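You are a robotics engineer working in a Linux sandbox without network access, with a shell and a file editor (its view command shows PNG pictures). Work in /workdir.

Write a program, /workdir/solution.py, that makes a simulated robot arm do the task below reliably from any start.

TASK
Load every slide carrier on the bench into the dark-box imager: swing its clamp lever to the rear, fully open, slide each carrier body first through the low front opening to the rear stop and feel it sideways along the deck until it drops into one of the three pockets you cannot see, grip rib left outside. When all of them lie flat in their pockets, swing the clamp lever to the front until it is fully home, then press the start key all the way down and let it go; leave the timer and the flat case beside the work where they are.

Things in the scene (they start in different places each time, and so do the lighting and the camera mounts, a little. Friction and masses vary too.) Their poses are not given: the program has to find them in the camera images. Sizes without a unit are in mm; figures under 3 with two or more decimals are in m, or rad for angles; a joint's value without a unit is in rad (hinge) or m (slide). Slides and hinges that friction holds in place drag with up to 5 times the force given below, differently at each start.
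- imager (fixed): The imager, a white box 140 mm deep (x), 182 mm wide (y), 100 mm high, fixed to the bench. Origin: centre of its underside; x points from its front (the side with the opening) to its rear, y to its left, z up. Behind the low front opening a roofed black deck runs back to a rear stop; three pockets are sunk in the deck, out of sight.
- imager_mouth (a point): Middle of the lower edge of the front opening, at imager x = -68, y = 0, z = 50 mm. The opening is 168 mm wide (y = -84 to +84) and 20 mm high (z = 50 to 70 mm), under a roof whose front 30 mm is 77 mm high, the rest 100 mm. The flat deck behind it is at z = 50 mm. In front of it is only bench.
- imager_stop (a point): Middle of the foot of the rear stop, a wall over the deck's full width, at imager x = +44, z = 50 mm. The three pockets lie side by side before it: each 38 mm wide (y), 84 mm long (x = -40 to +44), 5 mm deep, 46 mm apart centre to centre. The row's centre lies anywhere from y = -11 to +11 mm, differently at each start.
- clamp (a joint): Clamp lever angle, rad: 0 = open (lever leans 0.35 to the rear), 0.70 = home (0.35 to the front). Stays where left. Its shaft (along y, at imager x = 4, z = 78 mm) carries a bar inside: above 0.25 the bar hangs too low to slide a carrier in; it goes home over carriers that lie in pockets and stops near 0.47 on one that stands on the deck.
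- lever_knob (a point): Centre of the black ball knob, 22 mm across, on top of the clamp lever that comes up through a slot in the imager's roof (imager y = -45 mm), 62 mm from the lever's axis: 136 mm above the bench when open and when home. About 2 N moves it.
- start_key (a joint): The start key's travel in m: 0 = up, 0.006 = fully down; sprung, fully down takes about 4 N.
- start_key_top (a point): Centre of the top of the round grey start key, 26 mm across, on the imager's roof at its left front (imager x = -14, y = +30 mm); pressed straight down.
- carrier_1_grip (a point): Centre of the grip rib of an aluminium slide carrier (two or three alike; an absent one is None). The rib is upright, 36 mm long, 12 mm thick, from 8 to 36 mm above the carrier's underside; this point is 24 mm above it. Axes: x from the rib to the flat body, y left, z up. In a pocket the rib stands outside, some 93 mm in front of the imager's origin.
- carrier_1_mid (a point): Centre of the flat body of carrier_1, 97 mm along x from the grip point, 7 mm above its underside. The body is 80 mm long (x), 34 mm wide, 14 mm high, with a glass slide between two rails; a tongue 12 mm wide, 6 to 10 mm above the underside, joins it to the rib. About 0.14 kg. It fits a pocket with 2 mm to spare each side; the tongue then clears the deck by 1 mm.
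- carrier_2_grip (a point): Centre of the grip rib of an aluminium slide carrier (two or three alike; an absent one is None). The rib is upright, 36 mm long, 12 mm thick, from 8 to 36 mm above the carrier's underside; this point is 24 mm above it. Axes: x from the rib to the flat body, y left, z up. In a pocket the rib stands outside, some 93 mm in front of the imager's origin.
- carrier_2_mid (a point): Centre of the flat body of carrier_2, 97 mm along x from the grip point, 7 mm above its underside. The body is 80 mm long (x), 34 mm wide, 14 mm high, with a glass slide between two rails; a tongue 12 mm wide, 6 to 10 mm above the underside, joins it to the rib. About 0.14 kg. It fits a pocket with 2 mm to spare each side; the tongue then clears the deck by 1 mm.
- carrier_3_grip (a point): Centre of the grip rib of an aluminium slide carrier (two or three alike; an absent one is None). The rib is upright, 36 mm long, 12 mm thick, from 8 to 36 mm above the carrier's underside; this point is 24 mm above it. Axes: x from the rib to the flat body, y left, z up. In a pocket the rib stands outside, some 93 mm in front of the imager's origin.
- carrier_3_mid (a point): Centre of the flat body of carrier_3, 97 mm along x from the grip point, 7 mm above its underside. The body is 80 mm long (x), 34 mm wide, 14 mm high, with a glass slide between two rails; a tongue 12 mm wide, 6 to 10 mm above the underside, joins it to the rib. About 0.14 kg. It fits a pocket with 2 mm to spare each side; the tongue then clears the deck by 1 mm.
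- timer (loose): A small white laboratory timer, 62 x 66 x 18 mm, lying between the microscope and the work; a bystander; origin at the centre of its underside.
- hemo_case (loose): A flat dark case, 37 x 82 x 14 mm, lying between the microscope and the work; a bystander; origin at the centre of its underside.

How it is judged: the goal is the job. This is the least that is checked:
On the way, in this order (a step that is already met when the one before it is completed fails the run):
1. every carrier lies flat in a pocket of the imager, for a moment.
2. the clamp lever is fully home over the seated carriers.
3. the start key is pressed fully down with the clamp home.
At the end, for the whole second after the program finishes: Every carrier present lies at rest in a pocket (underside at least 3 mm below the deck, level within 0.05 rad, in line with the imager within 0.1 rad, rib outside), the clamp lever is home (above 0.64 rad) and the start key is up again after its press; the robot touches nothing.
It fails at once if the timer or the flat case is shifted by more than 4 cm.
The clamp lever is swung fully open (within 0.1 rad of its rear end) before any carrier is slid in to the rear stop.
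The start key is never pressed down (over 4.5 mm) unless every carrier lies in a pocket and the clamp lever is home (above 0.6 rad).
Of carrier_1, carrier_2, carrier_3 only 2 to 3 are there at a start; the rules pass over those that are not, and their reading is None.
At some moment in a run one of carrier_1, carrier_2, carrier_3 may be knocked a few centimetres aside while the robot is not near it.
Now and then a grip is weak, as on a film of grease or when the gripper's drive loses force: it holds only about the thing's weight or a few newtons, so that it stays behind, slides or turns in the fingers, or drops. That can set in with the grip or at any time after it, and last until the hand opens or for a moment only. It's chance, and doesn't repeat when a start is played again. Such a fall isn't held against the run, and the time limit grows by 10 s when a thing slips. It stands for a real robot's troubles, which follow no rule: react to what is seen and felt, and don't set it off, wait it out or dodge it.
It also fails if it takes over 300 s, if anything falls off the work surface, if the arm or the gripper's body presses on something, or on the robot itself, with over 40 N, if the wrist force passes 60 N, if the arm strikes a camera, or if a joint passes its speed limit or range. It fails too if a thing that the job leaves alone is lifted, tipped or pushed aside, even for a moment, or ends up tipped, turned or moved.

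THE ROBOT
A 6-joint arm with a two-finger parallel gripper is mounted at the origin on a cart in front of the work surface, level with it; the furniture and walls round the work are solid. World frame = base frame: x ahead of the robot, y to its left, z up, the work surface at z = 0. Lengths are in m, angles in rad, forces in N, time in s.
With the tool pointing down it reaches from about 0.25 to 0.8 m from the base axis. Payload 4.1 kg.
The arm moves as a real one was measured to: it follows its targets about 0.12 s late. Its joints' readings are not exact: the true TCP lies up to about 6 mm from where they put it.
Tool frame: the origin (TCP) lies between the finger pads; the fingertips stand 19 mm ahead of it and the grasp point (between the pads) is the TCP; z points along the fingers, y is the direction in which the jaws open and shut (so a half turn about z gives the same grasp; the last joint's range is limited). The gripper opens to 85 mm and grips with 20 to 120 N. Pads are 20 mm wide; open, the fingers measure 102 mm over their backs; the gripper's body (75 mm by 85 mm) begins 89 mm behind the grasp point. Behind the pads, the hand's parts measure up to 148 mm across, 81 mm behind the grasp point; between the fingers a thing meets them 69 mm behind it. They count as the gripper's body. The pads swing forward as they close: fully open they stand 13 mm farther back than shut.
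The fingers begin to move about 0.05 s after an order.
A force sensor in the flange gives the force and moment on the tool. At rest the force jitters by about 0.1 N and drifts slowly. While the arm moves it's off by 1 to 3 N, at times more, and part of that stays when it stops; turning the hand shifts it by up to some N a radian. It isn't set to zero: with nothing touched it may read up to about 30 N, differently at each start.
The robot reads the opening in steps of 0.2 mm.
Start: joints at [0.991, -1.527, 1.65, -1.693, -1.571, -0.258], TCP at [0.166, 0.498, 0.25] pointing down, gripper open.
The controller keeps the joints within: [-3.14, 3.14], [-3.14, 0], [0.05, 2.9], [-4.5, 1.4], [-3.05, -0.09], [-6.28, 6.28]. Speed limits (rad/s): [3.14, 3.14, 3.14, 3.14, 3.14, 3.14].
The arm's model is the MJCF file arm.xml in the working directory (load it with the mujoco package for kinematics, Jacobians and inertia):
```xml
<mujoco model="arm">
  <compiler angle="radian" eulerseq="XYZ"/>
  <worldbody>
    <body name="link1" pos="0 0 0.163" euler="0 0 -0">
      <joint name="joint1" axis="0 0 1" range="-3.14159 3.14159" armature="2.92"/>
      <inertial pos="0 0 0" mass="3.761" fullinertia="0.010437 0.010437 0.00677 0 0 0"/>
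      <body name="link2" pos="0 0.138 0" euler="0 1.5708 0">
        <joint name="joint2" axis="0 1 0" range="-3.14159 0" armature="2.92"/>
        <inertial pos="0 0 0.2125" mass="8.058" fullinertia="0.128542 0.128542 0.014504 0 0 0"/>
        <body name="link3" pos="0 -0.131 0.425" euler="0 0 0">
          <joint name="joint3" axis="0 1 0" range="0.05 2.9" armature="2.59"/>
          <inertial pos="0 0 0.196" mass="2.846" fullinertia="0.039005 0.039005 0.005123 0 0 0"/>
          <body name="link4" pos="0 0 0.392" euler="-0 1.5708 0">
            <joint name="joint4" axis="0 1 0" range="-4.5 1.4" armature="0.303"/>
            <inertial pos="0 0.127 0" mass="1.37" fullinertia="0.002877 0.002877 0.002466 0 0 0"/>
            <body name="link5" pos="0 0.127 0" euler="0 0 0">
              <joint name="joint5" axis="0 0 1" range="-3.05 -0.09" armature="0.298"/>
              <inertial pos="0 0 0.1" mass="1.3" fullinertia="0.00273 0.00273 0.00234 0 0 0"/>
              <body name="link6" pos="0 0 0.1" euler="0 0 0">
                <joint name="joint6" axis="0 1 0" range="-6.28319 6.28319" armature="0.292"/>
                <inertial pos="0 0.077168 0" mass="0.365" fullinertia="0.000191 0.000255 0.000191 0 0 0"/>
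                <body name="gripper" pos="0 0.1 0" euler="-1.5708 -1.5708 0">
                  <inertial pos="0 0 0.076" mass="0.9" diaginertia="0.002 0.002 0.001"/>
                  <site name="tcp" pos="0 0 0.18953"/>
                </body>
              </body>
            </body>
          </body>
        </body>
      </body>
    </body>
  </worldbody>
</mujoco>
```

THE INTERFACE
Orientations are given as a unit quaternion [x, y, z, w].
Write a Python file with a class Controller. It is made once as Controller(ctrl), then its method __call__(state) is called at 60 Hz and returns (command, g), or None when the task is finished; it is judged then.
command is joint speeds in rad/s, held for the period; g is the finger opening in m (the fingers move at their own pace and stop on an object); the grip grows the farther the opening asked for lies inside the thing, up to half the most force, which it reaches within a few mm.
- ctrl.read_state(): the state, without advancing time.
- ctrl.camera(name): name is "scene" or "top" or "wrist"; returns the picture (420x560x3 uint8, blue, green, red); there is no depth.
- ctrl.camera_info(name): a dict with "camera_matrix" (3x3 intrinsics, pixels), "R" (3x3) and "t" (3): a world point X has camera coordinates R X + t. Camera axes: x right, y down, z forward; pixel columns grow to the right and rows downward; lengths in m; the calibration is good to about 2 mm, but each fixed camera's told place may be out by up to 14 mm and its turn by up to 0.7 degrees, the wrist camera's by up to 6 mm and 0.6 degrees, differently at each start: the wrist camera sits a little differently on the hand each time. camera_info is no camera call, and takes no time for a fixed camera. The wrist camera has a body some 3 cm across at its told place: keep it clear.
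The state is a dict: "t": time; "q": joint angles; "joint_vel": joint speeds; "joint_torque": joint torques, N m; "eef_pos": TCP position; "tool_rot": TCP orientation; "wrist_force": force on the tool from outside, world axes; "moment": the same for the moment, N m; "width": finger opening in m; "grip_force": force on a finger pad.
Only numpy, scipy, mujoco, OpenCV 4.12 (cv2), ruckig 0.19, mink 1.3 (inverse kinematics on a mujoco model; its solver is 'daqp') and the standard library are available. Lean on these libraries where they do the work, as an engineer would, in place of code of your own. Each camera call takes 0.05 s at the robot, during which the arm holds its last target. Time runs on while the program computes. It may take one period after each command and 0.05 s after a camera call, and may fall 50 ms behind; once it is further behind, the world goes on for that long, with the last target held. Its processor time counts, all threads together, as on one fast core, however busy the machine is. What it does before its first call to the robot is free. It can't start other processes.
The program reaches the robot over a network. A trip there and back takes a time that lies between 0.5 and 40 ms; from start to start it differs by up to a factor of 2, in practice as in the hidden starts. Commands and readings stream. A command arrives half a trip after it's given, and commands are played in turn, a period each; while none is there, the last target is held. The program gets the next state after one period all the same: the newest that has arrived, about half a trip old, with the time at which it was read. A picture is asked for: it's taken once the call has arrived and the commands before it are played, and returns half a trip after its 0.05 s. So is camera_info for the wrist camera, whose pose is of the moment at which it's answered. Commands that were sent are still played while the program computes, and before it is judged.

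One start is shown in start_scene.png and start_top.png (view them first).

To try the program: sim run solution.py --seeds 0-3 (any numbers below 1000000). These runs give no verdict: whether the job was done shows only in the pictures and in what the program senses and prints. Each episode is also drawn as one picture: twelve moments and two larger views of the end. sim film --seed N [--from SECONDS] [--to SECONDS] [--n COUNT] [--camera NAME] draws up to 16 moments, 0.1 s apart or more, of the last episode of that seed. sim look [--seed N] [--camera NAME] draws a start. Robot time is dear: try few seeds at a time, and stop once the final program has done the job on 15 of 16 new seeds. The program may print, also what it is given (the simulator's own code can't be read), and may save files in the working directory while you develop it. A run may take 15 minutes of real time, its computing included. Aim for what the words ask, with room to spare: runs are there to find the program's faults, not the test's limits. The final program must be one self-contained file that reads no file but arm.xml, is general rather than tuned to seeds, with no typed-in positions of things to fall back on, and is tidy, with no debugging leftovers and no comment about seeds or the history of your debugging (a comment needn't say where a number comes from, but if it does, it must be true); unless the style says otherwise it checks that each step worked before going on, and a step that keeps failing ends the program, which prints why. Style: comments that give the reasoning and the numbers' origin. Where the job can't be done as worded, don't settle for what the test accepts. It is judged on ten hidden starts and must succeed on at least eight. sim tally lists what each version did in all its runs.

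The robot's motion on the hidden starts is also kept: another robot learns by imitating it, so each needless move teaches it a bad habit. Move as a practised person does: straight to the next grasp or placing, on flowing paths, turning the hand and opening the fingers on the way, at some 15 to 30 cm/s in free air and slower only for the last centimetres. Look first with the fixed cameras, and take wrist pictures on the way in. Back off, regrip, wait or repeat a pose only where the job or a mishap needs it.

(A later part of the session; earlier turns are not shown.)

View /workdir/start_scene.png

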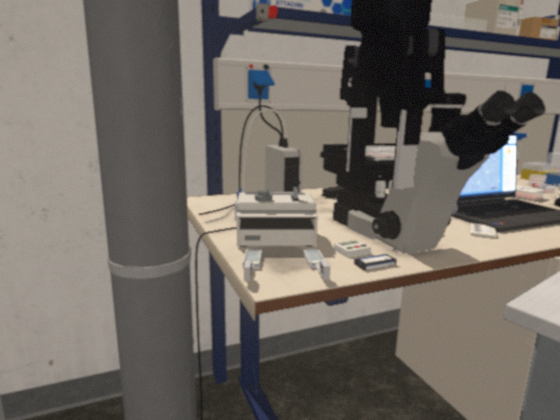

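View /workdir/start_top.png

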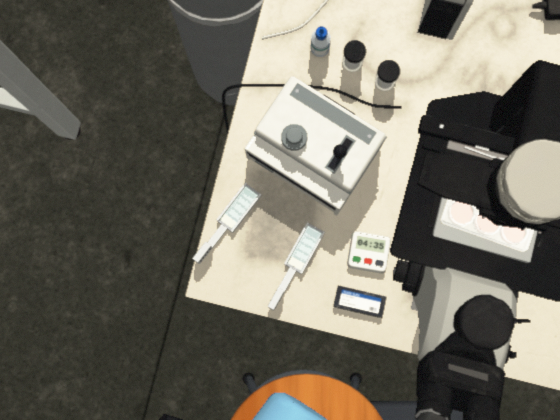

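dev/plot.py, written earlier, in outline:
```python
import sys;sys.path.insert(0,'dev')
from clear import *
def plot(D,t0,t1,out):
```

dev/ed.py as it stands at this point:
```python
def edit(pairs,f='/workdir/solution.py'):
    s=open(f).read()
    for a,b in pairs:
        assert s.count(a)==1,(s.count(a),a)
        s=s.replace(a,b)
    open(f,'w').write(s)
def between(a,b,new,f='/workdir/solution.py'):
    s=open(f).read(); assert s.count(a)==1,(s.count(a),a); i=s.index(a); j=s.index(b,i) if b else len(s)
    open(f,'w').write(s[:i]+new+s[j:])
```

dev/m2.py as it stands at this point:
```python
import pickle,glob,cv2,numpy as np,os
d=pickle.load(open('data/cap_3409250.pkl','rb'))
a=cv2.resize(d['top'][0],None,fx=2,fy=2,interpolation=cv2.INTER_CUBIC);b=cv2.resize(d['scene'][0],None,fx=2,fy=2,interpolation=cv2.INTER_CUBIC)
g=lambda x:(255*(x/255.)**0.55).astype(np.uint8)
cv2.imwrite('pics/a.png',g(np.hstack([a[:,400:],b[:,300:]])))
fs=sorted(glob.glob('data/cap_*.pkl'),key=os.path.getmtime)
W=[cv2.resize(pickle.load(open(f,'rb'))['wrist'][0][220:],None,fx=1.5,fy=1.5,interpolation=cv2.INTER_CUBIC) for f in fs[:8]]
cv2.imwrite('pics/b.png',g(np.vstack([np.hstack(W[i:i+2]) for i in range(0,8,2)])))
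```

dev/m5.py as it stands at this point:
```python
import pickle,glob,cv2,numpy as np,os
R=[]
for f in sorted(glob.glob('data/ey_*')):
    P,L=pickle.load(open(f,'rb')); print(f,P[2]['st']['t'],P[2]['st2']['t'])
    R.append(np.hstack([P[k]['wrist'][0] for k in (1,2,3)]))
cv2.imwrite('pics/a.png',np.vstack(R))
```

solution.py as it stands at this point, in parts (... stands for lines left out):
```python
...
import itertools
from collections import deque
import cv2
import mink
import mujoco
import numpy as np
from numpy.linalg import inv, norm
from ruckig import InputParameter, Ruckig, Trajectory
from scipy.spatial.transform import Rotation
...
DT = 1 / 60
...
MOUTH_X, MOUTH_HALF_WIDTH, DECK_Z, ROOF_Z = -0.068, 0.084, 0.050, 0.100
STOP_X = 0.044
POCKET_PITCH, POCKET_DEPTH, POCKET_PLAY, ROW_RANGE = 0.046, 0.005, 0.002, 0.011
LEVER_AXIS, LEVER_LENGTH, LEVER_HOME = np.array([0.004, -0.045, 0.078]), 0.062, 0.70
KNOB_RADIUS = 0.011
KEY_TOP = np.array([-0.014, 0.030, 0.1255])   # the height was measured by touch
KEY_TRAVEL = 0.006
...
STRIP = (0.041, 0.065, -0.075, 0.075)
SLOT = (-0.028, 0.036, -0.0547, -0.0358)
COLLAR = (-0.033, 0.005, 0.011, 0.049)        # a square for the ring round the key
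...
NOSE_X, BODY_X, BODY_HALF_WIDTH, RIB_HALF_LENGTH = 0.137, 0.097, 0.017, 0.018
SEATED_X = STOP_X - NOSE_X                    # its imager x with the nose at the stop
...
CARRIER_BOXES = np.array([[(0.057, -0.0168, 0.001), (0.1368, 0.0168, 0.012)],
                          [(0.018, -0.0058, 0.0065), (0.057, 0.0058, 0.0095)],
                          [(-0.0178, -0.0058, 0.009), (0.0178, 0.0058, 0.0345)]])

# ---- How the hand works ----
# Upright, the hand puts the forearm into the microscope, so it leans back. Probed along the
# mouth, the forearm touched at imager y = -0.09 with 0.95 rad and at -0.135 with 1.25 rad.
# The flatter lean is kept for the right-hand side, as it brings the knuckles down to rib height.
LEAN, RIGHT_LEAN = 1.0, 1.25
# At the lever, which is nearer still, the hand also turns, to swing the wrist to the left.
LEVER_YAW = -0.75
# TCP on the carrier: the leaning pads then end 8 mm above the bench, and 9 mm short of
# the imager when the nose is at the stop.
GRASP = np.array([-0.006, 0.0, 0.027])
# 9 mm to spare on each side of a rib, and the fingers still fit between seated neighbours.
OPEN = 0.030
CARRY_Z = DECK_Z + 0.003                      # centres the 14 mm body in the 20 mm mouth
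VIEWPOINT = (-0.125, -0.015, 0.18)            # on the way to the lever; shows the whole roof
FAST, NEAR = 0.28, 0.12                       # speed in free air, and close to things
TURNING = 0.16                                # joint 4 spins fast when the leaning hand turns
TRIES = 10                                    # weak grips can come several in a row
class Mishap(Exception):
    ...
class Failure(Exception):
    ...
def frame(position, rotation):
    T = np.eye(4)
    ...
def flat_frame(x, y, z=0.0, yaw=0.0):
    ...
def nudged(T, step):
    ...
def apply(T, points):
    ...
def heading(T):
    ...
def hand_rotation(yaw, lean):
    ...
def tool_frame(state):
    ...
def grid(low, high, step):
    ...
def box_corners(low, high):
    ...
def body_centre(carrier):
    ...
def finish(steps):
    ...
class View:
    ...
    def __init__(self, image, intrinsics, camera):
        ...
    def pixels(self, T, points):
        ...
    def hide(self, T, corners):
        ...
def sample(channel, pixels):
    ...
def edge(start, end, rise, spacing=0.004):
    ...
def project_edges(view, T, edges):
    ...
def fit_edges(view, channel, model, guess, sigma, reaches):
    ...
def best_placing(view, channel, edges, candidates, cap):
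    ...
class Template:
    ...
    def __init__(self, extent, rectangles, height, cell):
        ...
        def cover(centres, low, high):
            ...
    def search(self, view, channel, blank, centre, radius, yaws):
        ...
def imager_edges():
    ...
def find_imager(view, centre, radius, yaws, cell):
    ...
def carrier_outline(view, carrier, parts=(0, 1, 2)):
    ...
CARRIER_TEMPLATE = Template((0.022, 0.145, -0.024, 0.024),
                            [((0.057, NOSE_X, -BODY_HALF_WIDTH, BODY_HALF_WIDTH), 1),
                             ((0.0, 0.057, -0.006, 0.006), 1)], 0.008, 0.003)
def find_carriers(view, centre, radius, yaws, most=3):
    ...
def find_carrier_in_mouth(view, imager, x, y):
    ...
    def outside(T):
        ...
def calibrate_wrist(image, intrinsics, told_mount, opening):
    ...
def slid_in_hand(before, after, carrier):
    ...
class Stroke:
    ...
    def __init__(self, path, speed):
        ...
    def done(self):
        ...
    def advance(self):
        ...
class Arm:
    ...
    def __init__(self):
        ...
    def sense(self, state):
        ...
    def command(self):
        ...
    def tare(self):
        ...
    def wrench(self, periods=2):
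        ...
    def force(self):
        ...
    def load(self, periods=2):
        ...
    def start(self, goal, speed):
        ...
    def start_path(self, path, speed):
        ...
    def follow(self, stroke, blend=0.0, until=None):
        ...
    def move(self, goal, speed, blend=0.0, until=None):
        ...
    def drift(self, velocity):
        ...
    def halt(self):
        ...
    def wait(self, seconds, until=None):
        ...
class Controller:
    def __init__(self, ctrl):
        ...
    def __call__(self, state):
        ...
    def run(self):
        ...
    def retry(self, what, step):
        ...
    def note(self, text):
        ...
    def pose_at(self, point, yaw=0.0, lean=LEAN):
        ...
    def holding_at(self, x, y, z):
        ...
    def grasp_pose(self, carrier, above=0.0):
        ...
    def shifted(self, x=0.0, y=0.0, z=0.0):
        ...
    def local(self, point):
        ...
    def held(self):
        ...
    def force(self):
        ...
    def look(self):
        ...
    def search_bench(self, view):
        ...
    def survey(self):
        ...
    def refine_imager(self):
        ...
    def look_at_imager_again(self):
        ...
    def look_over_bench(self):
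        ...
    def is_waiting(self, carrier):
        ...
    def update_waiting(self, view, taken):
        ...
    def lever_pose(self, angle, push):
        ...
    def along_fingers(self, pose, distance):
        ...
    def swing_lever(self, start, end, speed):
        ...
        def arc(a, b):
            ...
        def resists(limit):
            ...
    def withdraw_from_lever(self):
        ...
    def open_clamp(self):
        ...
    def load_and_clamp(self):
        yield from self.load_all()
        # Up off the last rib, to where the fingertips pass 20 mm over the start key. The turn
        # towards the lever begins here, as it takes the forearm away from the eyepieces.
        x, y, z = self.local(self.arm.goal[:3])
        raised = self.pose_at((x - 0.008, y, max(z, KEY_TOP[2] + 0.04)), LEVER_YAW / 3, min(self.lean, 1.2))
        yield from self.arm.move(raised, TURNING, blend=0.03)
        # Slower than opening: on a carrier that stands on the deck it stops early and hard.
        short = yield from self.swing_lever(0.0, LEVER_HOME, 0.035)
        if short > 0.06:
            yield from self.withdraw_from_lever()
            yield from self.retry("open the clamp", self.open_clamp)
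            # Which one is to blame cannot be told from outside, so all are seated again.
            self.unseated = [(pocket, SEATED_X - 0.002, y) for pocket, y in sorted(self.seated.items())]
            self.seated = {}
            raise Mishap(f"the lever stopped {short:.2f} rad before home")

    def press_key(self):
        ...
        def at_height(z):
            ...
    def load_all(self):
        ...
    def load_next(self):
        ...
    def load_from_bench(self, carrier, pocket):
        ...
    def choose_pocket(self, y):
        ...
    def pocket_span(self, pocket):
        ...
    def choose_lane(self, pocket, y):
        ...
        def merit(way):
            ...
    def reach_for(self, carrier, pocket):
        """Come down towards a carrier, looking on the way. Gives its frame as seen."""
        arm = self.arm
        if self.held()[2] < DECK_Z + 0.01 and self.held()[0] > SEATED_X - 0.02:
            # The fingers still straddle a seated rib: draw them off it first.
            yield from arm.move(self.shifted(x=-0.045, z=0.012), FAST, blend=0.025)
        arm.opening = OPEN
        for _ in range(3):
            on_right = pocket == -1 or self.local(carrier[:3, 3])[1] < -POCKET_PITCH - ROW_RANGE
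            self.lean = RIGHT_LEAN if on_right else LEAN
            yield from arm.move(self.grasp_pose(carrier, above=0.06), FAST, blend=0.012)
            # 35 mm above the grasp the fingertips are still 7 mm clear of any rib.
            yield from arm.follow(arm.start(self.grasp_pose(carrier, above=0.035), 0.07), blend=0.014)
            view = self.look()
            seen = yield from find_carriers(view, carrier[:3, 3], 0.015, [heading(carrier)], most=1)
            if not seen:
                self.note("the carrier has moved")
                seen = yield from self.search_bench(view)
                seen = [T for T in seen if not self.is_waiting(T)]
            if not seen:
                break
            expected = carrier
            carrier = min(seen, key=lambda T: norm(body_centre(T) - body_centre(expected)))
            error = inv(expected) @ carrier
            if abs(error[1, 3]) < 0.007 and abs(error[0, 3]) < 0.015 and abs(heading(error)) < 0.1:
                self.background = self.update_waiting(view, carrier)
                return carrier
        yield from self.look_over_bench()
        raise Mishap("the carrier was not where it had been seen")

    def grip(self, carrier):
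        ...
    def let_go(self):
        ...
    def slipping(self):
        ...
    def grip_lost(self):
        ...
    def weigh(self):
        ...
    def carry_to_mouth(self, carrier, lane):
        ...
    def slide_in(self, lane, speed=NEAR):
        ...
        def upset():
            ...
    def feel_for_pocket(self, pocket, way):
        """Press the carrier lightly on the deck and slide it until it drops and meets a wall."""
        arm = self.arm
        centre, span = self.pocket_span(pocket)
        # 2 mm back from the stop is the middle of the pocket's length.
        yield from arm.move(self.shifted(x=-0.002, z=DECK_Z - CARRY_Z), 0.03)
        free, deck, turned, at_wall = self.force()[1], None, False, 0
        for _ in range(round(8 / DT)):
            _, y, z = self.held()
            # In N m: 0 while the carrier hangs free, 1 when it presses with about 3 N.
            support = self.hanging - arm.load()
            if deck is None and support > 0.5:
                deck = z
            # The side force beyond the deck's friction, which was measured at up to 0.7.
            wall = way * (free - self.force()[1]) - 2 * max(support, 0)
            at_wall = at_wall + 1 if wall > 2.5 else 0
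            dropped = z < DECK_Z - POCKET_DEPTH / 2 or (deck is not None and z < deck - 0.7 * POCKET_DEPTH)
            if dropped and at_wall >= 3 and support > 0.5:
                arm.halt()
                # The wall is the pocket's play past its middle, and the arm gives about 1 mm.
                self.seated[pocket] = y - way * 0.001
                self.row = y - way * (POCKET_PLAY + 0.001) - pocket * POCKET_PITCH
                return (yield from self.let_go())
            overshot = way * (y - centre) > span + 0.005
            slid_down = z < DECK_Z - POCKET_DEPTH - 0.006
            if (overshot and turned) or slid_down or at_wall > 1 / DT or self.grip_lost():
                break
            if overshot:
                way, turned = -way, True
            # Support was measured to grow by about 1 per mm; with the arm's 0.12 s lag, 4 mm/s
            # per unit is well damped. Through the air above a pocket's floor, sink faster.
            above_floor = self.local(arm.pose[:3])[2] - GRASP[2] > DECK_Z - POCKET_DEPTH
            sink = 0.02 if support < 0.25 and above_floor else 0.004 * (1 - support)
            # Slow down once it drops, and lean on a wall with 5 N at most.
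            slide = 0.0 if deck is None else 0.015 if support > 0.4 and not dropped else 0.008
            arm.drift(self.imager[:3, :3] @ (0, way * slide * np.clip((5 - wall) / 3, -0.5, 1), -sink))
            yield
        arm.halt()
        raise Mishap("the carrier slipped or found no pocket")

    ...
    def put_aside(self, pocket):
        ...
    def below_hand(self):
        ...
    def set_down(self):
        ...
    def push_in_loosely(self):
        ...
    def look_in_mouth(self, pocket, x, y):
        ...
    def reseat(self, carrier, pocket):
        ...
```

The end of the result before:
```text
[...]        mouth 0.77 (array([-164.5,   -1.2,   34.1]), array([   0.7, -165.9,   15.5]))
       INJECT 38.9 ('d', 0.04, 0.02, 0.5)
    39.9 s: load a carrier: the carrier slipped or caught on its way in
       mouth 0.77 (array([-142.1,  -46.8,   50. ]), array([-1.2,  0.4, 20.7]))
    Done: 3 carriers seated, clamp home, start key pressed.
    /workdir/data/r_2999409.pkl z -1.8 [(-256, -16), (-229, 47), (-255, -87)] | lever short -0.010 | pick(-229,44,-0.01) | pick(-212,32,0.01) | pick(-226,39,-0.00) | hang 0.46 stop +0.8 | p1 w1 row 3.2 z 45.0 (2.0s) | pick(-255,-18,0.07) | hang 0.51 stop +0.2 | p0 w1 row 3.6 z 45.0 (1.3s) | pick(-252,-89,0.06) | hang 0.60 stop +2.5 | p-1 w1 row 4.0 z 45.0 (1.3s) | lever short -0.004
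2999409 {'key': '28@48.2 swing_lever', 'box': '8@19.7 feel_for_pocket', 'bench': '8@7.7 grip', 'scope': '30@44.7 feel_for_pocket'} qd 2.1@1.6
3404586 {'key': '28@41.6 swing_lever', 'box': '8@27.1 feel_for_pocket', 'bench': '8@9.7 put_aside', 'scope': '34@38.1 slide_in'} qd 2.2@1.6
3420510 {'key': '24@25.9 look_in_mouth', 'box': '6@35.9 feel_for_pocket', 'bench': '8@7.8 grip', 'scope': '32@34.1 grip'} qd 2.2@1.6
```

```bash
cd /workdir; python - <<'E'
import sys;sys.path.insert(0,'dev')
from plot import *
D=pickle.load(open('data/r_2999409.pkl','rb')); plot(D,11.5,15.2,'pics/c.png'); P=[p for p in D['pics'] if 10<p[3]['t']<15]
E=pickle.load(open('data/r_3420510.pkl','rb')); plot(E,27.5,32,'pics/b.png')
sheet([cv2.putText(p[1].copy(),'%s %.1f'%(p[0],p[3]['t']),(5,20),0,.6,(0,255,0)) for p in P],'pics/a.png',4)
cv2.imwrite('pics/b.png',np.vstack([cv2.imread('pics/c.png')[340:1020],cv2.imread('pics/b.png')[:1020]]))
E
```

View /workdir/pics/a.png

View /workdir/pics/b.png

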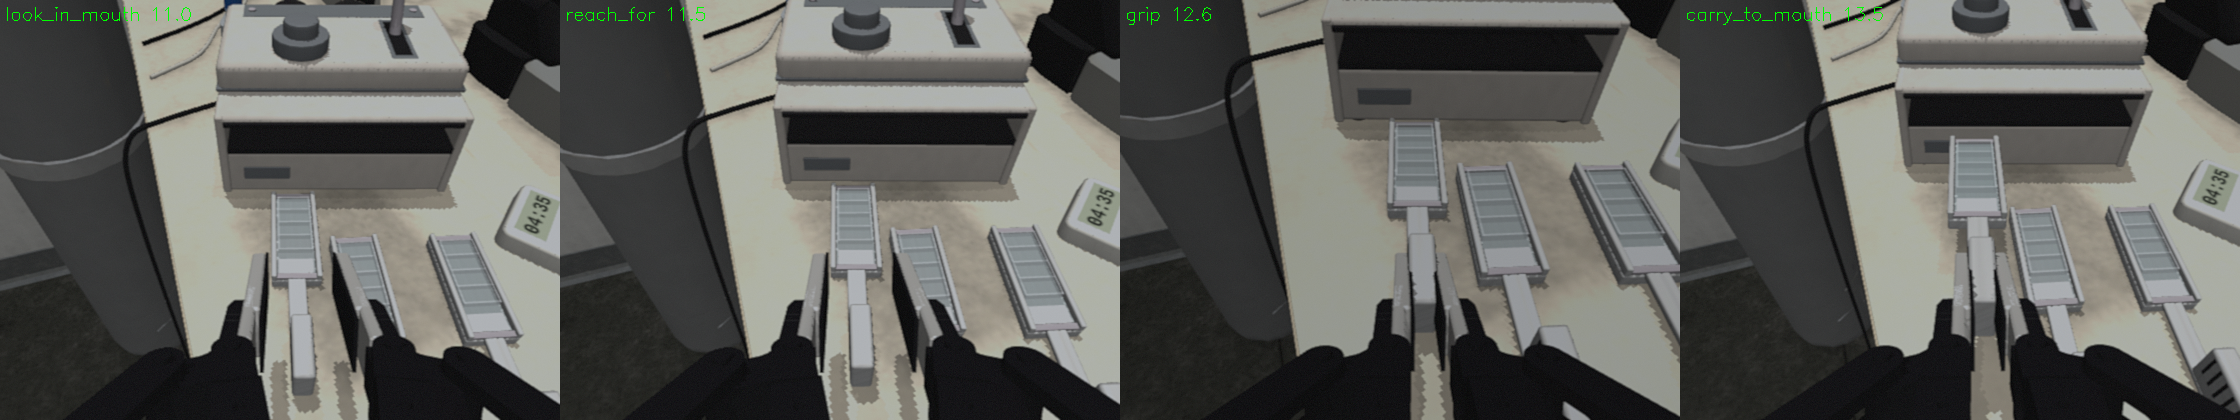

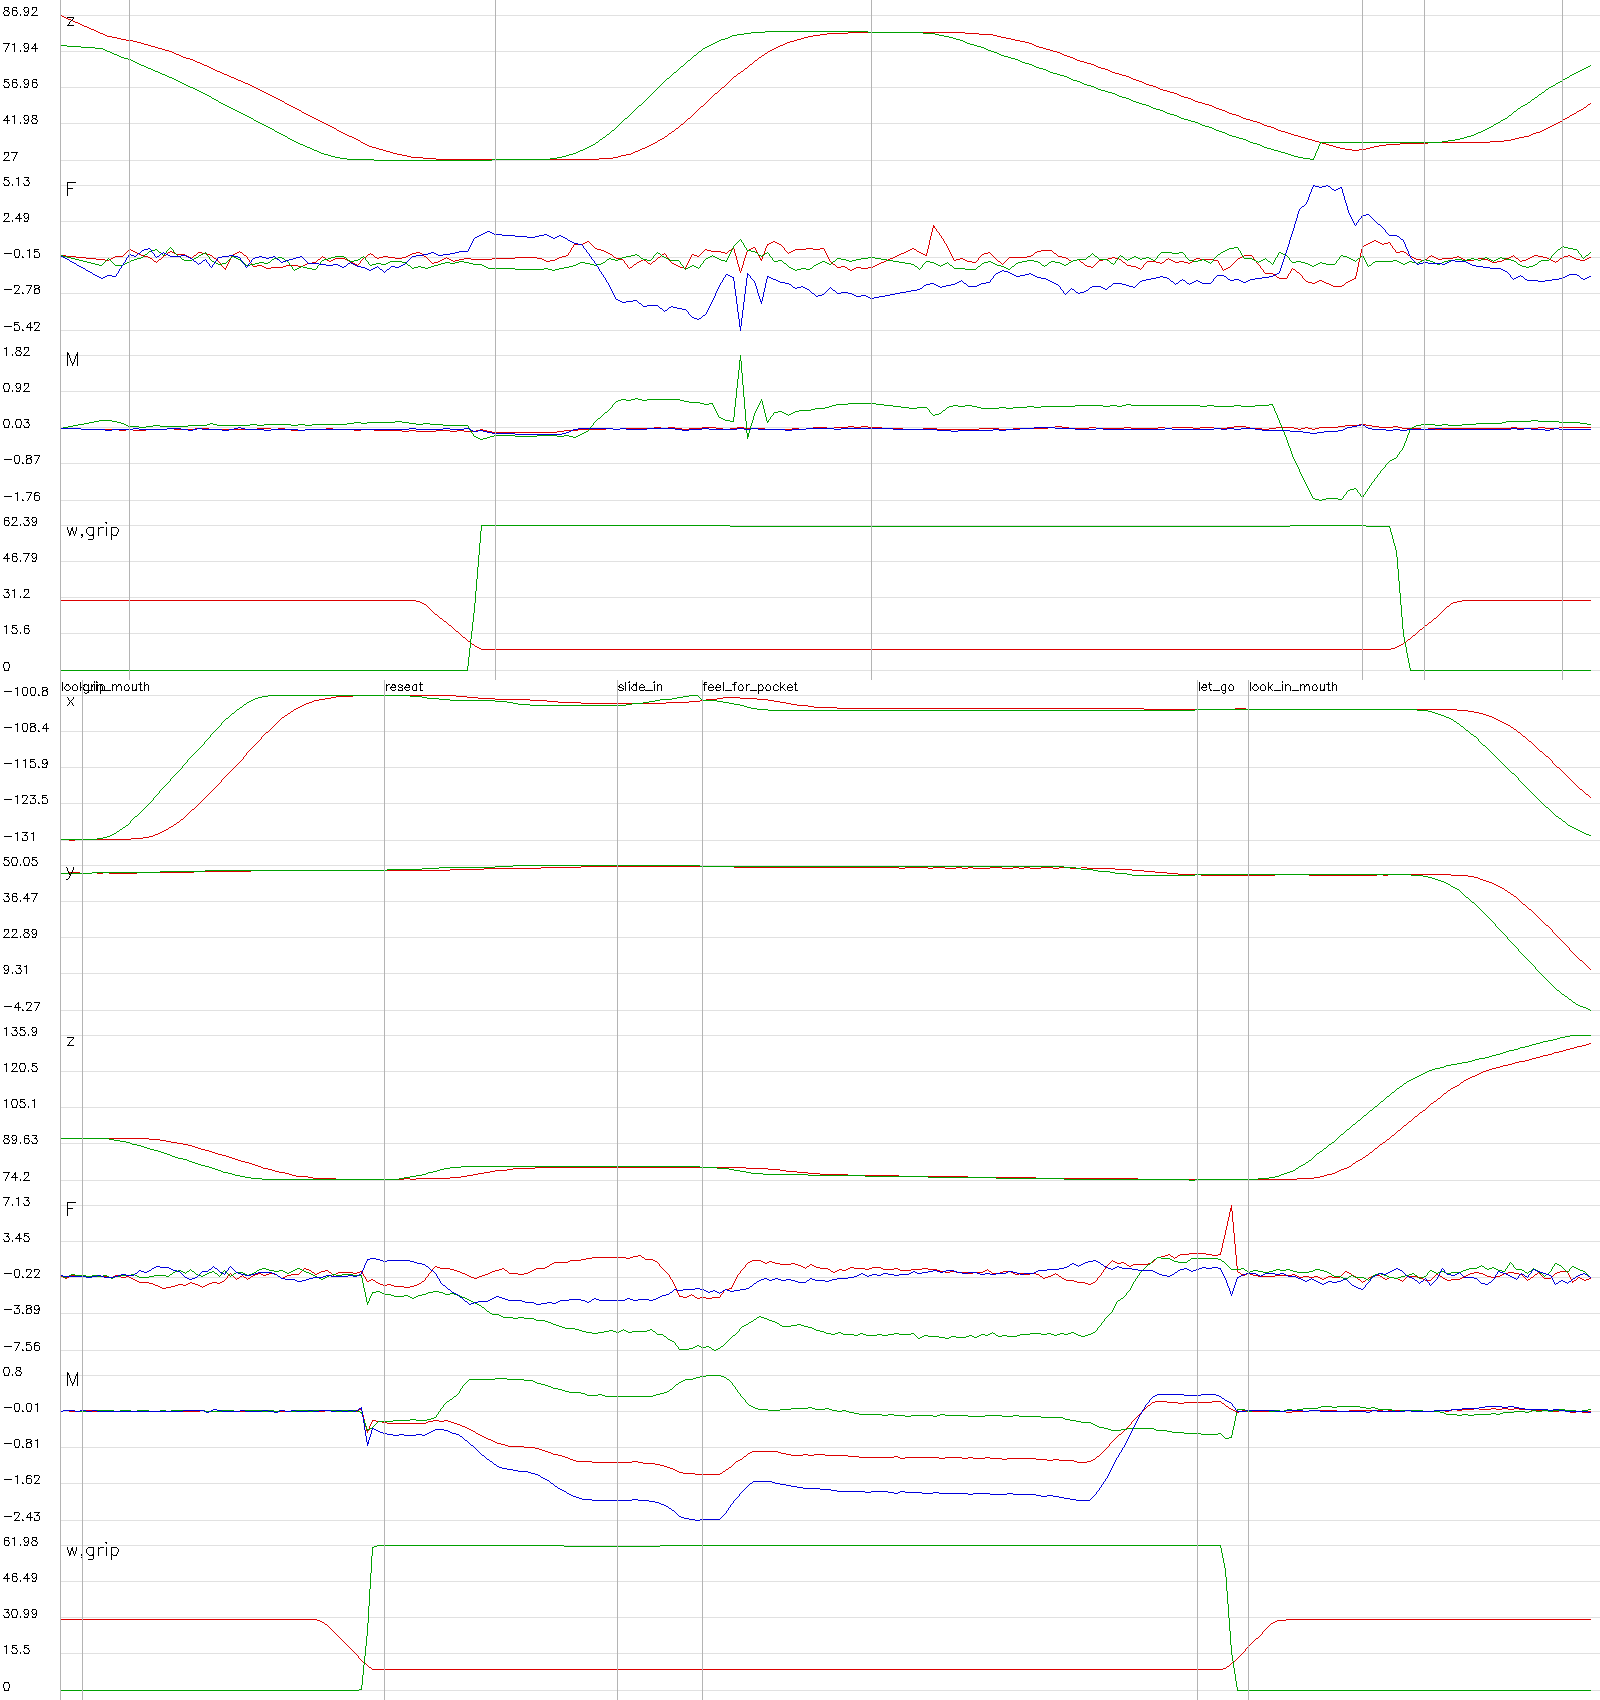

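```bash
cd /workdir; python - <<'E'
import sys;sys.path.insert(0,'dev')
from ed import *
edit([
("LEAN, RIGHT_LEAN = 1.0, 1.25","LEAN, RIGHT_LEAN = 1.0, 1.2"),
("LEVER_YAW / 3, min(self.lean, 1.2))","LEVER_YAW / 3, self.lean)"),
("""        free, deck, turned, at_wall = self.force()[1], None, False, 0
""","""        # The sensor wanders by about 2 N; more than that is already a wall, not its zero.
        free = np.clip(self.force()[1], -2, 2)
        deck, turned, at_wall = None, False, 0
"""),
("""            on_right = pocket == -1 or self.local(carrier[:3, 3])[1] < -POCKET_PITCH - ROW_RANGE
            self.lean = RIGHT_LEAN if on_right else LEAN
""","""            wrist_y = self.local(apply(carrier, (-0.25, 0, 0)))[1]
            self.lean = RIGHT_LEAN if pocket == -1 or wrist_y < -0.09 else LEAN
"""),
])
E
sed -n '1,70p;425,1100p' solution.py; awk 'length>105{print FILENAME": "FNR": "length}' solution.py
```

```text
"""Load the slide carriers into the dark-box imager, clamp them and press start.

The top camera finds the imager and the carriers; the wrist camera, calibrated on the
finger pads, corrects them on the way in. What cannot be seen (the lever's ends, the rear
stop, the pockets, the key's travel) is felt with the force sensor.

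The job is one generator that yields once per control period, so that it reads top to
bottom and the arm keeps moving while pictures are worked on.

Units are m, rad, N and s. A "frame" is a 4x4 transform; a hand "pose" is
(x, y, z, yaw, lean) in the world. Sizes are the task's unless said to be measured.
"""
import itertools
from collections import deque

import cv2
import mink
import mujoco
import numpy as np
from numpy.linalg import inv, norm
from ruckig import InputParameter, Ruckig, Trajectory
from scipy.spatial.transform import Rotation

cv2.setNumThreads(1)
DT = 1 / 60

# ---- The imager, in its own frame ----
MOUTH_X, MOUTH_HALF_WIDTH, DECK_Z, ROOF_Z = -0.068, 0.084, 0.050, 0.100
STOP_X = 0.044
POCKET_PITCH, POCKET_DEPTH, POCKET_PLAY, ROW_RANGE = 0.046, 0.005, 0.002, 0.011
LEVER_AXIS, LEVER_LENGTH, LEVER_HOME = np.array([0.004, -0.045, 0.078]), 0.062, 0.70
KNOB_RADIUS = 0.011
KEY_TOP = np.array([-0.014, 0.030, 0.1255])   # the height was measured by touch
KEY_TRAVEL = 0.006
# Dark marks on the roof as (x0, x1, y0, y1), measured in wrist pictures.
STRIP = (0.041, 0.065, -0.075, 0.075)
SLOT = (-0.028, 0.036, -0.0547, -0.0358)
COLLAR = (-0.033, 0.005, 0.011, 0.049)        # a square for the ring round the key

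# ---- A carrier, in a frame on its underside below the middle of the rib ----
NOSE_X, BODY_X, BODY_HALF_WIDTH, RIB_HALF_LENGTH = 0.137, 0.097, 0.017, 0.018
SEATED_X = STOP_X - NOSE_X                    # its imager x with the nose at the stop
# Body, tongue and rib by opposite corners, trimmed to the rounded outline seen in pictures.
CARRIER_BOXES = np.array([[(0.057, -0.0168, 0.001), (0.1368, 0.0168, 0.012)],
                          [(0.018, -0.0058, 0.0065), (0.057, 0.0058, 0.0095)],
                          [(-0.0178, -0.0058, 0.009), (0.0178, 0.0058, 0.0345)]])

# ---- How the hand works ----
# Upright, the hand puts the forearm into the microscope, so it leans back. Probed along the
# mouth, the forearm touched at imager y = -0.09 with 0.95 rad and at -0.135 with 1.25 rad.
# The flatter lean is kept for the right-hand side, as it brings the knuckles down to rib height.
LEAN, RIGHT_LEAN = 1.0, 1.2
# At the lever, which is nearer still, the hand also turns, to swing the wrist to the left.
LEVER_YAW = -0.75
# TCP on the carrier: the leaning pads then end 8 mm above the bench, and 9 mm short of
# the imager when the nose is at the stop.
GRASP = np.array([-0.006, 0.0, 0.027])
# 9 mm to spare on each side of a rib, and the fingers still fit between seated neighbours.
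OPEN = 0.030
CARRY_Z = DECK_Z + 0.003                      # centres the 14 mm body in the 20 mm mouth
VIEWPOINT = (-0.125, -0.015, 0.18)            # on the way to the lever; shows the whole roof
FAST, NEAR = 0.28, 0.12                       # speed in free air, and close to things
TURNING = 0.16                                # joint 4 spins fast when the leaning hand turns
TRIES = 10                                    # weak grips can come several in a row


class Mishap(Exception):
    """A step went wrong in a way that another try may mend."""


        task.target_position, task.max_velocity = [self.length], [speed]
        task.max_acceleration, task.max_jerk = [0.9], [7.0]
        self.profile, self.time = Trajectory(1), 0.0
        Ruckig(1).calculate(task, self.profile)

    @property
    def done(self):
        return self.time >= self.profile.duration

    def advance(self):
        """The change of pose in the next period."""
        self.time = min(self.time + DT, self.profile.duration)
        covered = self.profile.at_time(self.time)[0][0]
        self.left = self.length - covered
        previous, self.last = self.last, self.path(covered / self.length)
        return self.last - previous


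class Arm:
    """Turns strokes into joint speeds. Strokes add up, so overlapping ones round the corner."""

    def __init__(self):
        model = mujoco.MjModel.from_xml_path("arm.xml")
        self.joints = mink.Configuration(model)
        self.task = mink.FrameTask("tcp", "site", position_cost=1.0, orientation_cost=0.5)
        self.limits = [mink.ConfigurationLimit(model),
                       mink.VelocityLimit(model, {model.joint(k).name: 2.7 for k in range(6)})]
        self.state = self.pose = self.goal = self.opening = None
        self.strokes = []
        self.wrenches, self.zero, self.zero_lean = deque(maxlen=6), np.zeros(6), 0.0

    def sense(self, state):
        tool = tool_frame(state)
        if self.state is None:
            self.joints.update(state["q"])
            self.pose = np.r_[state["eef_pos"], heading(tool), 0.0]
            self.goal, self.opening = self.pose.copy(), state["width"]
        self.state = state
        # In tool axes the sensor's offset and the hand's weight do not change with yaw.
        self.wrenches.append(np.r_[state["wrist_force"] @ tool[:3, :3], state["moment"] @ tool[:3, :3]])

    def command(self):
        for stroke in self.strokes:
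            self.pose += stroke.advance()
        self.strokes = [stroke for stroke in self.strokes if not stroke.done]
        self.task.set_target(mink.SE3.from_matrix(frame(self.pose[:3], hand_rotation(*self.pose[3:]))))
        speeds = mink.solve_ik(self.joints, [self.task], DT, "daqp", damping=1e-6, limits=self.limits)
        self.joints.integrate_inplace(speeds, DT)
        return speeds, self.opening

    def tare(self):
        self.zero, self.zero_lean = np.mean(self.wrenches, 0), self.pose[4]

    def wrench(self, periods=2):
        return np.mean(list(self.wrenches)[-periods:], 0) - self.zero

    def force(self):
        """The force on the hand since the last tare, in world axes."""
        return hand_rotation(*self.pose[3:]) @ self.wrench()[:3]

    def load(self, periods=2):
        """The moment that bends the fingers down, in N m.

        It shows weight and support far more cleanly than the force does: a hanging carrier
        was measured at about +0.5, against some 0.05 of noise, and the hand's own weight,
        which is taken off, at 2.2 times the sine of its lean.
        """
        return -self.wrench(periods)[4] - 2.2 * (np.sin(self.pose[4]) - np.sin(self.zero_lean))

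    def start(self, goal, speed):
        origin, span = self.goal, goal - self.goal
        return self.start_path(lambda fraction: origin + fraction * span, speed)

    def start_path(self, path, speed):
        stroke = Stroke(path, speed)
        self.goal = self.goal + path(1.0) - path(0.0)
        self.strokes.append(stroke)
        return stroke

    def follow(self, stroke, blend=0.0, until=None):
        """Wait until only `blend` of a stroke is left. Halts, and gives True, once `until()`."""
        while not stroke.done and stroke.left > blend:
            yield
            if until and until():
                self.halt()
                return True
        return False

    def move(self, goal, speed, blend=0.0, until=None):
        return (yield from self.follow(self.start(goal, speed), blend, until))

    def drift(self, velocity):
        """Move for one period at a world velocity, for steering by force."""
        self.pose[:3] += velocity * DT
        self.goal[:3] += velocity * DT

    def halt(self):
        """Stop where the arm is. The target runs 0.12 s ahead of it, so it is taken back."""
        self.strokes = []
        self.pose[:3] = self.state["eef_pos"]
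        self.goal = self.pose.copy()

    def wait(self, seconds, until=None):
        for _ in range(round(seconds / DT)):
            yield
            if until and until():
                return True
        return False


# ======================================== The job ========================================

class Controller:
    def __init__(self, ctrl):
        self.ctrl, self.arm = ctrl, Arm()
        self.job = self.run()
        self.background = iter(())      # picture work that goes on beside the job
        self.intrinsics = self.mount = self.imager = None
        self.total = 2                  # carriers known to be there: two at the least
        self.waiting = []               # frames of the carriers on the bench
        self.unseated = []              # (pocket, imager x, y) of those left loose in the mouth
        self.seated = {}                # pocket (1 left, 0, -1 right) -> imager y of its carrier
        self.row = None                 # imager y of the middle pocket, once one is felt
        self.lean = LEAN                # for the carrier at hand
        self.hanging = 0.0              # Arm.load() of the held carrier when nothing touches it

    def __call__(self, state):
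        self.arm.sense(state)
        try:
            next(self.job)
        except StopIteration:
            return None
        except Failure as failure:
            print(f"Stopped at {state['t']:.1f} s: {failure}")
            return None
        next(self.background, None)
        return self.arm.command()

    def run(self):
        yield from self.survey()
        yield from self.retry("open the clamp", self.open_clamp)
        yield from self.retry("close the clamp", self.load_and_clamp)
        yield from self.retry("press the start key", self.press_key)
        print(f"Done: {len(self.seated)} carriers seated, clamp home, start key pressed.")

    def retry(self, what, step):
        for _ in range(TRIES):
            try:
                return (yield from step())
            except Mishap as mishap:
                self.note(f"{what}: {mishap}")
        raise Failure(f"could not {what} in {TRIES} tries")

    def note(self, text):
        print(f"{self.arm.state['t']:.1f} s: {text}")

    # ---- Places and readings relative to the imager ----

    def pose_at(self, point, yaw=0.0, lean=LEAN):
        return np.r_[apply(self.imager, point), heading(self.imager) + yaw, lean]

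    def holding_at(self, x, y, z):
        """The hand pose that puts the held carrier, in line with the imager, at (x, y, z)."""
        return self.pose_at(GRASP + (x, y, z), lean=self.lean)

    def grasp_pose(self, carrier, above=0.0):
        yaw = heading(self.imager) + heading(inv(self.imager) @ carrier)
        return np.r_[apply(carrier, GRASP) + (0, 0, above), yaw, self.lean]

    def shifted(self, x=0.0, y=0.0, z=0.0):
        """The pose at the end of the strokes under way, moved along the imager's axes."""
        return self.arm.goal + np.r_[self.imager[:3, :3] @ (x, y, z), 0, 0]

    def local(self, point):
        return apply(inv(self.imager), point)

    def held(self):
        """Where the held carrier is, if it has not slipped."""
        return self.local(self.arm.state["eef_pos"]) - GRASP

    def force(self):
        return self.arm.force() @ self.imager[:3, :3]

    # ---- Looking ----

    def look(self):
        """A wrist view; the arm may be moving."""
        before = self.arm.state
        image = self.ctrl.camera("wrist")
        after = self.ctrl.read_state()
        # Measured in motion: the picture is 0.06 s older than the state that follows it.
        fraction = np.clip(1 - 0.06 / max(after["t"] - before["t"], DT), 0, 1)
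        tool = mink.SE3.from_matrix(tool_frame(before)).interpolate(
            mink.SE3.from_matrix(tool_frame(after)), fraction).as_matrix()
        view = View(image, self.intrinsics, self.mount @ inv(tool))
        for side in (1, -1):            # the grey fingers have the carriers' tint
            inner = side * after["width"] / 2
            view.hide(tool, box_corners((-0.011, inner, -0.05), (0.011, inner + side * 0.009, 0.020)))
        return view

    def search_bench(self, view):
        """All carriers in front of the imager, however a knock or a fall has turned them."""
        return (yield from find_carriers(view, apply(self.imager, (-0.24, -0.01, 0)), 0.16,
                                         heading(self.imager) + grid(-0.96, 0.96, 0.08)))

    def survey(self):
        """Find things from the start pose, then fly to the imager and look again on the way."""
        arm = self.arm
        info = self.ctrl.camera_info("top")
        top = View(self.ctrl.camera("top"), info["camera_matrix"], frame(info["t"], info["R"]))
        info = self.ctrl.camera_info("wrist")
        self.intrinsics = info["camera_matrix"]
        pads = (self.ctrl.camera("wrist"), self.intrinsics,
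                frame(info["t"], info["R"]) @ tool_frame(arm.state), arm.state["width"])
        try:
            # All of the bench in the picture's middle, with the mouth anywhere on the near side.
            eye = inv(top.camera)
            middle = eye[:3, 3] - eye[:3, 2] * eye[2, 3] / eye[2, 2]
            rough = finish(find_imager(top, middle, 0.3, grid(-1.6, 1.6, 0.08), 0.005))
        except Mishap as mishap:
            raise Failure(mishap) from None
        self.imager = rough

        # The top camera may be 30 mm out, so stay above the knob until the wrist has looked.
        arm.opening = 0.0
        flight = arm.start(self.pose_at((-0.20, 0.0, 0.205), LEVER_YAW / 2), FAST)
        self.mount = yield from calibrate_wrist(*pads)
        carriers = yield from self.search_bench(top)
        yield from arm.follow(flight, blend=0.02)
        approach = arm.start(self.pose_at(VIEWPOINT, LEVER_YAW / 2), NEAR)
        yield from arm.follow(approach, blend=0.035)    # by now the hand has stopped turning
        try:
            yield from self.refine_imager()
        except Mishap:
            yield from self.retry("see the imager from the wrist", self.look_at_imager_again)
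        # The top camera's error is the same for the carriers as for the imager.
        self.waiting = [self.imager @ flat_frame(*T[:2, 3], 0.0, heading(T))
                        for T in (inv(rough) @ carrier for carrier in carriers)]

    def refine_imager(self):
        self.imager = yield from find_imager(self.look(), self.imager[:3, 3], 0.045,
                                             [heading(self.imager)], 0.002)

    def look_at_imager_again(self):
        yield from self.arm.move(self.shifted(z=0.04), NEAR, blend=0.01)
        yield from self.arm.move(self.pose_at(VIEWPOINT, LEVER_YAW / 2), TURNING)
        yield from self.arm.wait(0.2)
        yield from self.refine_imager()

    def look_over_bench(self):
        """Stand back and list the carriers on the bench afresh."""
        self.background = iter(())
        yield from self.arm.move(self.shifted(z=0.03), NEAR, blend=0.01)
        yield from self.arm.move(self.pose_at((-0.31, -0.01, 0.12)), FAST)
        yield from self.arm.wait(0.2)
        self.waiting = yield from self.search_bench(self.look())

    def is_waiting(self, carrier):
        return any(norm(body_centre(carrier) - body_centre(T)) < 0.015 for T in self.waiting)
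< truncated lines 330-480 >
... pocket in (-1, 0, 1) if pocket not in self.seated]
        return min(free[min(len(self.waiting), len(free) - 1):],
                   key=lambda pocket: abs(pocket * POCKET_PITCH + (self.row or 0.0) - y))

    def pocket_span(self, pocket):
        """The pocket's likely imager y, and how far to the side of that the feeling starts."""
        if self.row is None:
            # With the pocket's own play this leaves 3 mm for the imager's estimate.
            return pocket * POCKET_PITCH, ROW_RANGE + 0.001
        return pocket * POCKET_PITCH + self.row, POCKET_PLAY + 0.003

    def choose_lane(self, pocket, y):
        """The imager y at which to go in, and the way (+1 or -1) to feel from there."""
        centre, span = self.pocket_span(pocket)

        def merit(way):
            lane = centre - way * span
            room = min([MOUTH_HALF_WIDTH - BODY_HALF_WIDTH - abs(lane)]
                       + [abs(lane - other) - 2 * BODY_HALF_WIDTH for other in self.seated.values()])
            return min(room, 0.008), -abs(lane - y)     # room first, then the shorter way

        way = max((1, -1), key=merit)
        return centre - way * span, way

    def reach_for(self, carrier, pocket):
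        """Come down towards a carrier, looking on the way. Gives its frame as seen."""
        arm = self.arm
        if self.held()[2] < DECK_Z + 0.01 and self.held()[0] > SEATED_X - 0.02:
            # The fingers still straddle a seated rib: draw them off it first.
            yield from arm.move(self.shifted(x=-0.045, z=0.012), FAST, blend=0.025)
        arm.opening = OPEN
        for _ in range(3):
            wrist_y = self.local(apply(carrier, (-0.25, 0, 0)))[1]
            self.lean = RIGHT_LEAN if pocket == -1 or wrist_y < -0.09 else LEAN
            yield from arm.move(self.grasp_pose(carrier, above=0.06), FAST, blend=0.012)
            # 35 mm above the grasp the fingertips are still 7 mm clear of any rib.
            yield from arm.follow(arm.start(self.grasp_pose(carrier, above=0.035), 0.07), blend=0.014)
            view = self.look()
            seen = yield from find_carriers(view, carrier[:3, 3], 0.015, [heading(carrier)], most=1)
            if not seen:
                self.note("the carrier has moved")
                seen = yield from self.search_bench(view)
                seen = [T for T in seen if not self.is_waiting(T)]
            if not seen:
                break
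            expected = carrier
            carrier = min(seen, key=lambda T: norm(body_centre(T) - body_centre(expected)))
            error = inv(expected) @ carrier
            if abs(error[1, 3]) < 0.007 and abs(error[0, 3]) < 0.015 and abs(heading(error)) < 0.1:
                self.background = self.update_waiting(view, carrier)
                return carrier
        yield from self.look_over_bench()
        raise Mishap("the carrier was not where it had been seen")

    def grip(self, carrier):
        arm = self.arm
        arm.tare()
        if (yield from arm.move(self.grasp_pose(carrier), 0.09, until=lambda: norm(self.force()) > 10)):
            raise Mishap("the fingers met something on the way to the rib")
        arm.opening = 0.0
        yield from arm.wait(0.15)       # the arm settles before the pads reach the rib
        if self.force()[2] > 10:
            raise Mishap("the fingers stand on something")
        arm.tare()
        yield from arm.wait(0.5, until=lambda: arm.state["width"] < 0.0125)
        yield from arm.wait(0.05)
        # The pads give: the 12 mm rib was measured to read 8.4 mm under a full grip.
        if not 0.005 < arm.state["width"] < 0.0135:
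            raise Mishap("the fingers did not get hold of the rib")

    def let_go(self):
        self.arm.opening = OPEN
        yield from self.arm.wait(0.5, until=lambda: self.arm.state["width"] > 0.018)

    def slipping(self):
        """The carrier has left the fingers, or its nose has sunk and rests on something."""
        return self.grip_lost() or self.arm.load(5) < 0.55 * self.hanging

    def grip_lost(self):
        return self.arm.state["width"] < 0.004 or self.arm.state["grip_force"] < 40     # of 60 N

    def weigh(self):
        """Note the lifted carrier's load. One that had sagged was measured at under 0.2."""
        self.hanging = self.arm.load(6)
        if self.hanging < 0.25 or self.grip_lost():
            self.arm.halt()
            raise Mishap("the grip does not bear the carrier")

    def carry_to_mouth(self, carrier, lane):
        """Lift the carrier, check that it has not turned in the fingers, and put its nose in."""
        arm, gripped = self.arm, self.look()
        nose = self.local(apply(carrier, (NOSE_X, 0, 0)))
        # Seated ribs stick out over the bench: pass behind them if one is in the way.
        in_the_way = any(min(nose[1], lane) - 0.028 < y < max(nose[1], lane) + 0.028
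                         for y in self.seated.values())
        clear = SEATED_X - RIB_HALF_LENGTH - 0.01 if in_the_way else MOUTH_X - 0.012
        if nose[0] > clear:
            arm.start(self.shifted(x=clear - nose[0]), NEAR)
            yield from arm.wait(0.15 if in_the_way else 0.0)
        # Sideways only from 35 mm up, over the other ribs.
        for goal, speed, blend in (
                (self.shifted(z=CARRY_Z), 0.18, 0.018),
                (self.holding_at(min(clear, MOUTH_X - 0.022) - NOSE_X, lane, CARRY_Z), 0.18, 0.004),
                (self.holding_at(MOUTH_X - 0.009 - NOSE_X, lane, CARRY_Z), 0.06, 0.005)):
            if (yield from arm.move(goal, speed, blend, until=self.grip_lost)):
                raise Mishap("the grip gave way")
        # At the nose a pixel is about 0.7 mm of height, and the mouth has 3 mm to spare.
        if slid_in_hand(gripped, self.look(), carrier) > 3:
            arm.halt()
            raise Mishap("the carrier turned in the fingers")
        entering = arm.start(self.holding_at(MOUTH_X + 0.006 - NOSE_X, lane, CARRY_Z), 0.04)
        yield from arm.wait(0.1)        # the jolt of the lift is out of the readings by then
        self.weigh()
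        free = self.force()
        if (yield from arm.follow(entering, 0.002, lambda: norm(self.force() - free) > 6 or self.slipping())):
            raise Mishap("the carrier slipped or caught at the mouth")

    def slide_in(self, lane, speed=NEAR):
        """From the mouth to the rear stop, clear of the deck."""
        arm, free = self.arm, self.force()

        def upset():
            return norm(self.force() - free) > 8 or self.slipping()

        # The last 4 mm, twice the error seen in the stop's place, are felt at a speed that
        # keeps the force low: the contact was measured at up to 25 N per mm.
        if self.held()[0] < SEATED_X - 0.006:
            if (yield from arm.move(self.holding_at(SEATED_X - 0.004, lane, CARRY_Z), speed, 0.001, upset)):
                raise Mishap("the carrier slipped or caught on its way in")
        free = self.force()
        yield from arm.move(self.holding_at(SEATED_X + 0.006, lane, CARRY_Z), 0.01,
                            until=lambda: (free - self.force())[0] > 4 or self.slipping())
        if (free - self.force())[0] <= 4:
            raise Mishap("the carrier slipped before the rear stop")

    def feel_for_pocket(self, pocket, way):
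        """Press the carrier lightly on the deck and slide it until it drops and meets a wall."""
        arm = self.arm
        centre, span = self.pocket_span(pocket)
        # 2 mm back from the stop is the middle of the pocket's length.
        yield from arm.move(self.shifted(x=-0.002, z=DECK_Z - CARRY_Z), 0.03)
        # The sensor wanders by about 2 N; more than that is already a wall, not its zero.
        free = np.clip(self.force()[1], -2, 2)
        deck, turned, at_wall = None, False, 0
        for _ in range(round(8 / DT)):
            _, y, z = self.held()
            # In N m: 0 while the carrier hangs free, 1 when it presses with about 3 N.
            support = self.hanging - arm.load()
            if deck is None and support > 0.5:
                deck = z
            # The side force beyond the deck's friction, which was measured at up to 0.7.
            wall = way * (free - self.force()[1]) - 2 * max(support, 0)
            at_wall = at_wall + 1 if wall > 2.5 else 0
            dropped = z < DECK_Z - POCKET_DEPTH / 2 or (deck is not None and z < deck - 0.7 * POCKET_DEPTH)
            if dropped and at_wall >= 3 and support > 0.5:
                arm.halt()
                # The wall is the pocket's play past its middle, and the arm gives about 1 mm.
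                self.seated[pocket] = y - way * 0.001
                self.row = y - way * (POCKET_PLAY + 0.001) - pocket * POCKET_PITCH
                return (yield from self.let_go())
            overshot = way * (y - centre) > span + 0.005
            slid_down = z < DECK_Z - POCKET_DEPTH - 0.006
            if (overshot and turned) or slid_down or at_wall > 1 / DT or self.grip_lost():
                break
            if overshot:
                way, turned = -way, True
            # Support was measured to grow by about 1 per mm; with the arm's 0.12 s lag, 4 mm/s
            # per unit is well damped. Through the air above a pocket's floor, sink faster.
            above_floor = self.local(arm.pose[:3])[2] - GRASP[2] > DECK_Z - POCKET_DEPTH
            sink = 0.02 if support < 0.25 and above_floor else 0.004 * (1 - support)
            # Slow down once it drops, and lean on a wall with 5 N at most.
            slide = 0.0 if deck is None else 0.015 if support > 0.4 and not dropped else 0.008
            arm.drift(self.imager[:3, :3] @ (0, way * slide * np.clip((5 - wall) / 3, -0.5, 1), -sink))
            yield
        arm.halt()
        raise Mishap("the carrier slipped or found no pocket")

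    # ---- Mending a slip ----

    def put_aside(self, pocket):
        """Get a badly held carrier out of the fingers, and list it where it is left."""
        arm, (x, y, z) = self.arm, self.held()
        depth = x + NOSE_X - MOUTH_X if z > DECK_Z / 2 else -np.inf
        holding = arm.opening == 0 and arm.state["width"] > 0.004
        # A slip takes up to 0.1 s to show, so only a nose 12 mm in is surely on the deck.
        if depth > (0.012 if holding else -0.005):
            if holding:
                yield from self.push_in_loosely()
            yield from self.let_go()
            self.unseated.append((pocket, *self.held()[:2]))
        else:
            if holding and z > 0.004:
                yield from self.set_down()
            yield from self.let_go()
            self.waiting.append(self.below_hand())
            yield from arm.move(self.shifted(z=max(0.04 - self.held()[2], 0)), NEAR, blend=0.01)

    def below_hand(self):
        """Where a carrier would lie that came straight down from the fingers."""
        x, y, _, yaw, _ = self.arm.goal
        return flat_frame(x, y, self.imager[2, 3], yaw) @ flat_frame(-GRASP[0], 0)

    def set_down(self):
        """Lower a badly held carrier on to a free strip of the bench."""
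        x, y, z = self.held()
        others = [self.local(body_centre(T))[1] for T in self.waiting]
        # The nearest strip with room beside it; further left than 50 mm the bench's edge is near.
        spots = sorted(y + grid(-0.06, 0.06, 0.005), key=lambda spot: abs(spot - y))
        y = max((spot for spot in spots if min(y, -0.06) <= spot <= max(y, 0.05)),
                key=lambda spot: min([0.045] + [abs(spot - other) for other in others]))
        # Back first, off the deck and from under the seated ribs.
        clear = SEATED_X - RIB_HALF_LENGTH - 0.005 if self.seated else MOUTH_X - 0.02
        x, free = min(x, clear - NOSE_X), self.force()
        yield from self.arm.move(self.holding_at(x, y, z), NEAR, blend=0.006)
        yield from self.arm.move(self.holding_at(x, y, 0.0), 0.06, until=lambda: (self.force() - free)[2] > 8)
        yield from self.arm.wait(0.1)

    def push_in_loosely(self):
        """Shove a weakly held carrier in until the deck bears it, so that the hand can open."""
        arm, (x, y, _), free = self.arm, self.held(), self.force()
        if x < SEATED_X - 0.025:
            yield from arm.move(self.holding_at(SEATED_X - 0.015, y, DECK_Z + 0.001), 0.06,
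                                until=lambda: (free - self.force())[0] > 8 or arm.state["width"] < 0.004)
            yield from arm.wait(0.15)

    def look_in_mouth(self, pocket, x, y):
        """The frame of the carrier that was left in the mouth near imager (x, y)."""
        arm = self.arm
        arm.opening, self.lean = OPEN, RIGHT_LEAN if pocket == -1 else LEAN
        viewpoint = self.holding_at(x - 0.03, y, DECK_Z + 0.015)
        if abs(self.local(arm.goal[:3])[1] - y) > 0.005 or self.held()[2] > DECK_Z + 0.02:
            # Coming from elsewhere: travel above the ribs.
            yield from arm.move(self.shifted(z=max(DECK_Z + 0.045 - self.held()[2], 0)), NEAR, blend=0.01)
            yield from arm.move(viewpoint + (0, 0, 0.045, 0, 0), TURNING, blend=0.01)
        yield from arm.move(viewpoint, NEAR)
        yield from arm.wait(0.15)
        view = self.look()
        # The bench comes first: a carrier lying there can pass for one tipped in the mouth.
        if x + BODY_X < MOUTH_X + 0.02:
            fallen = yield from find_carriers(view, apply(self.imager, (x, y, 0)), 0.05,
                                              heading(self.imager) + grid(-0.24, 0.24, 0.08))
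            fallen = [T for T in fallen if not self.is_waiting(T)]
            if fallen:
                self.waiting.append(fallen[0])
                raise Mishap("the carrier fell on to the bench")
        carrier = yield from find_carrier_in_mouth(view, self.imager, x, y)
        if carrier is None:
            others = len(self.waiting)
            yield from self.look_over_bench()
            if len(self.waiting) <= others:
                self.unseated.append((pocket, x, y))
            raise Mishap("the carrier is not to be seen in the mouth")
        return carrier

    def reseat(self, carrier, pocket):
        """Grip a carrier that lies or hangs in the mouth, level it, and seat it."""
        arm, pitch = self.arm, np.arcsin(carrier[2, 0])
        x, y, z = self.local(carrier[:3, 3])
        # Levelling a tipped carrier takes its pitch off the hand's lean, so start with more.
        self.lean = min(self.lean + pitch, RIGHT_LEAN)
        if z < DECK_Z - 0.02:
            yield from arm.move(self.grasp_pose(carrier, above=0.035), NEAR, blend=0.005)
        yield from self.grip(carrier)
        self.lean -= pitch
        x = MOUTH_X - np.hypot(MOUTH_X - x, DECK_Z - z)     # it turns about the deck's edge
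        lane, way = self.choose_lane(pocket, y)
        for goal in (self.holding_at(x - 0.001, y, CARRY_Z),
solution.py: 784: 108
solution.py: 948: 110
solution.py: 961: 108
solution.py: 987: 107
solution.py: 1048: 110
solution.py: 1066: 106
```

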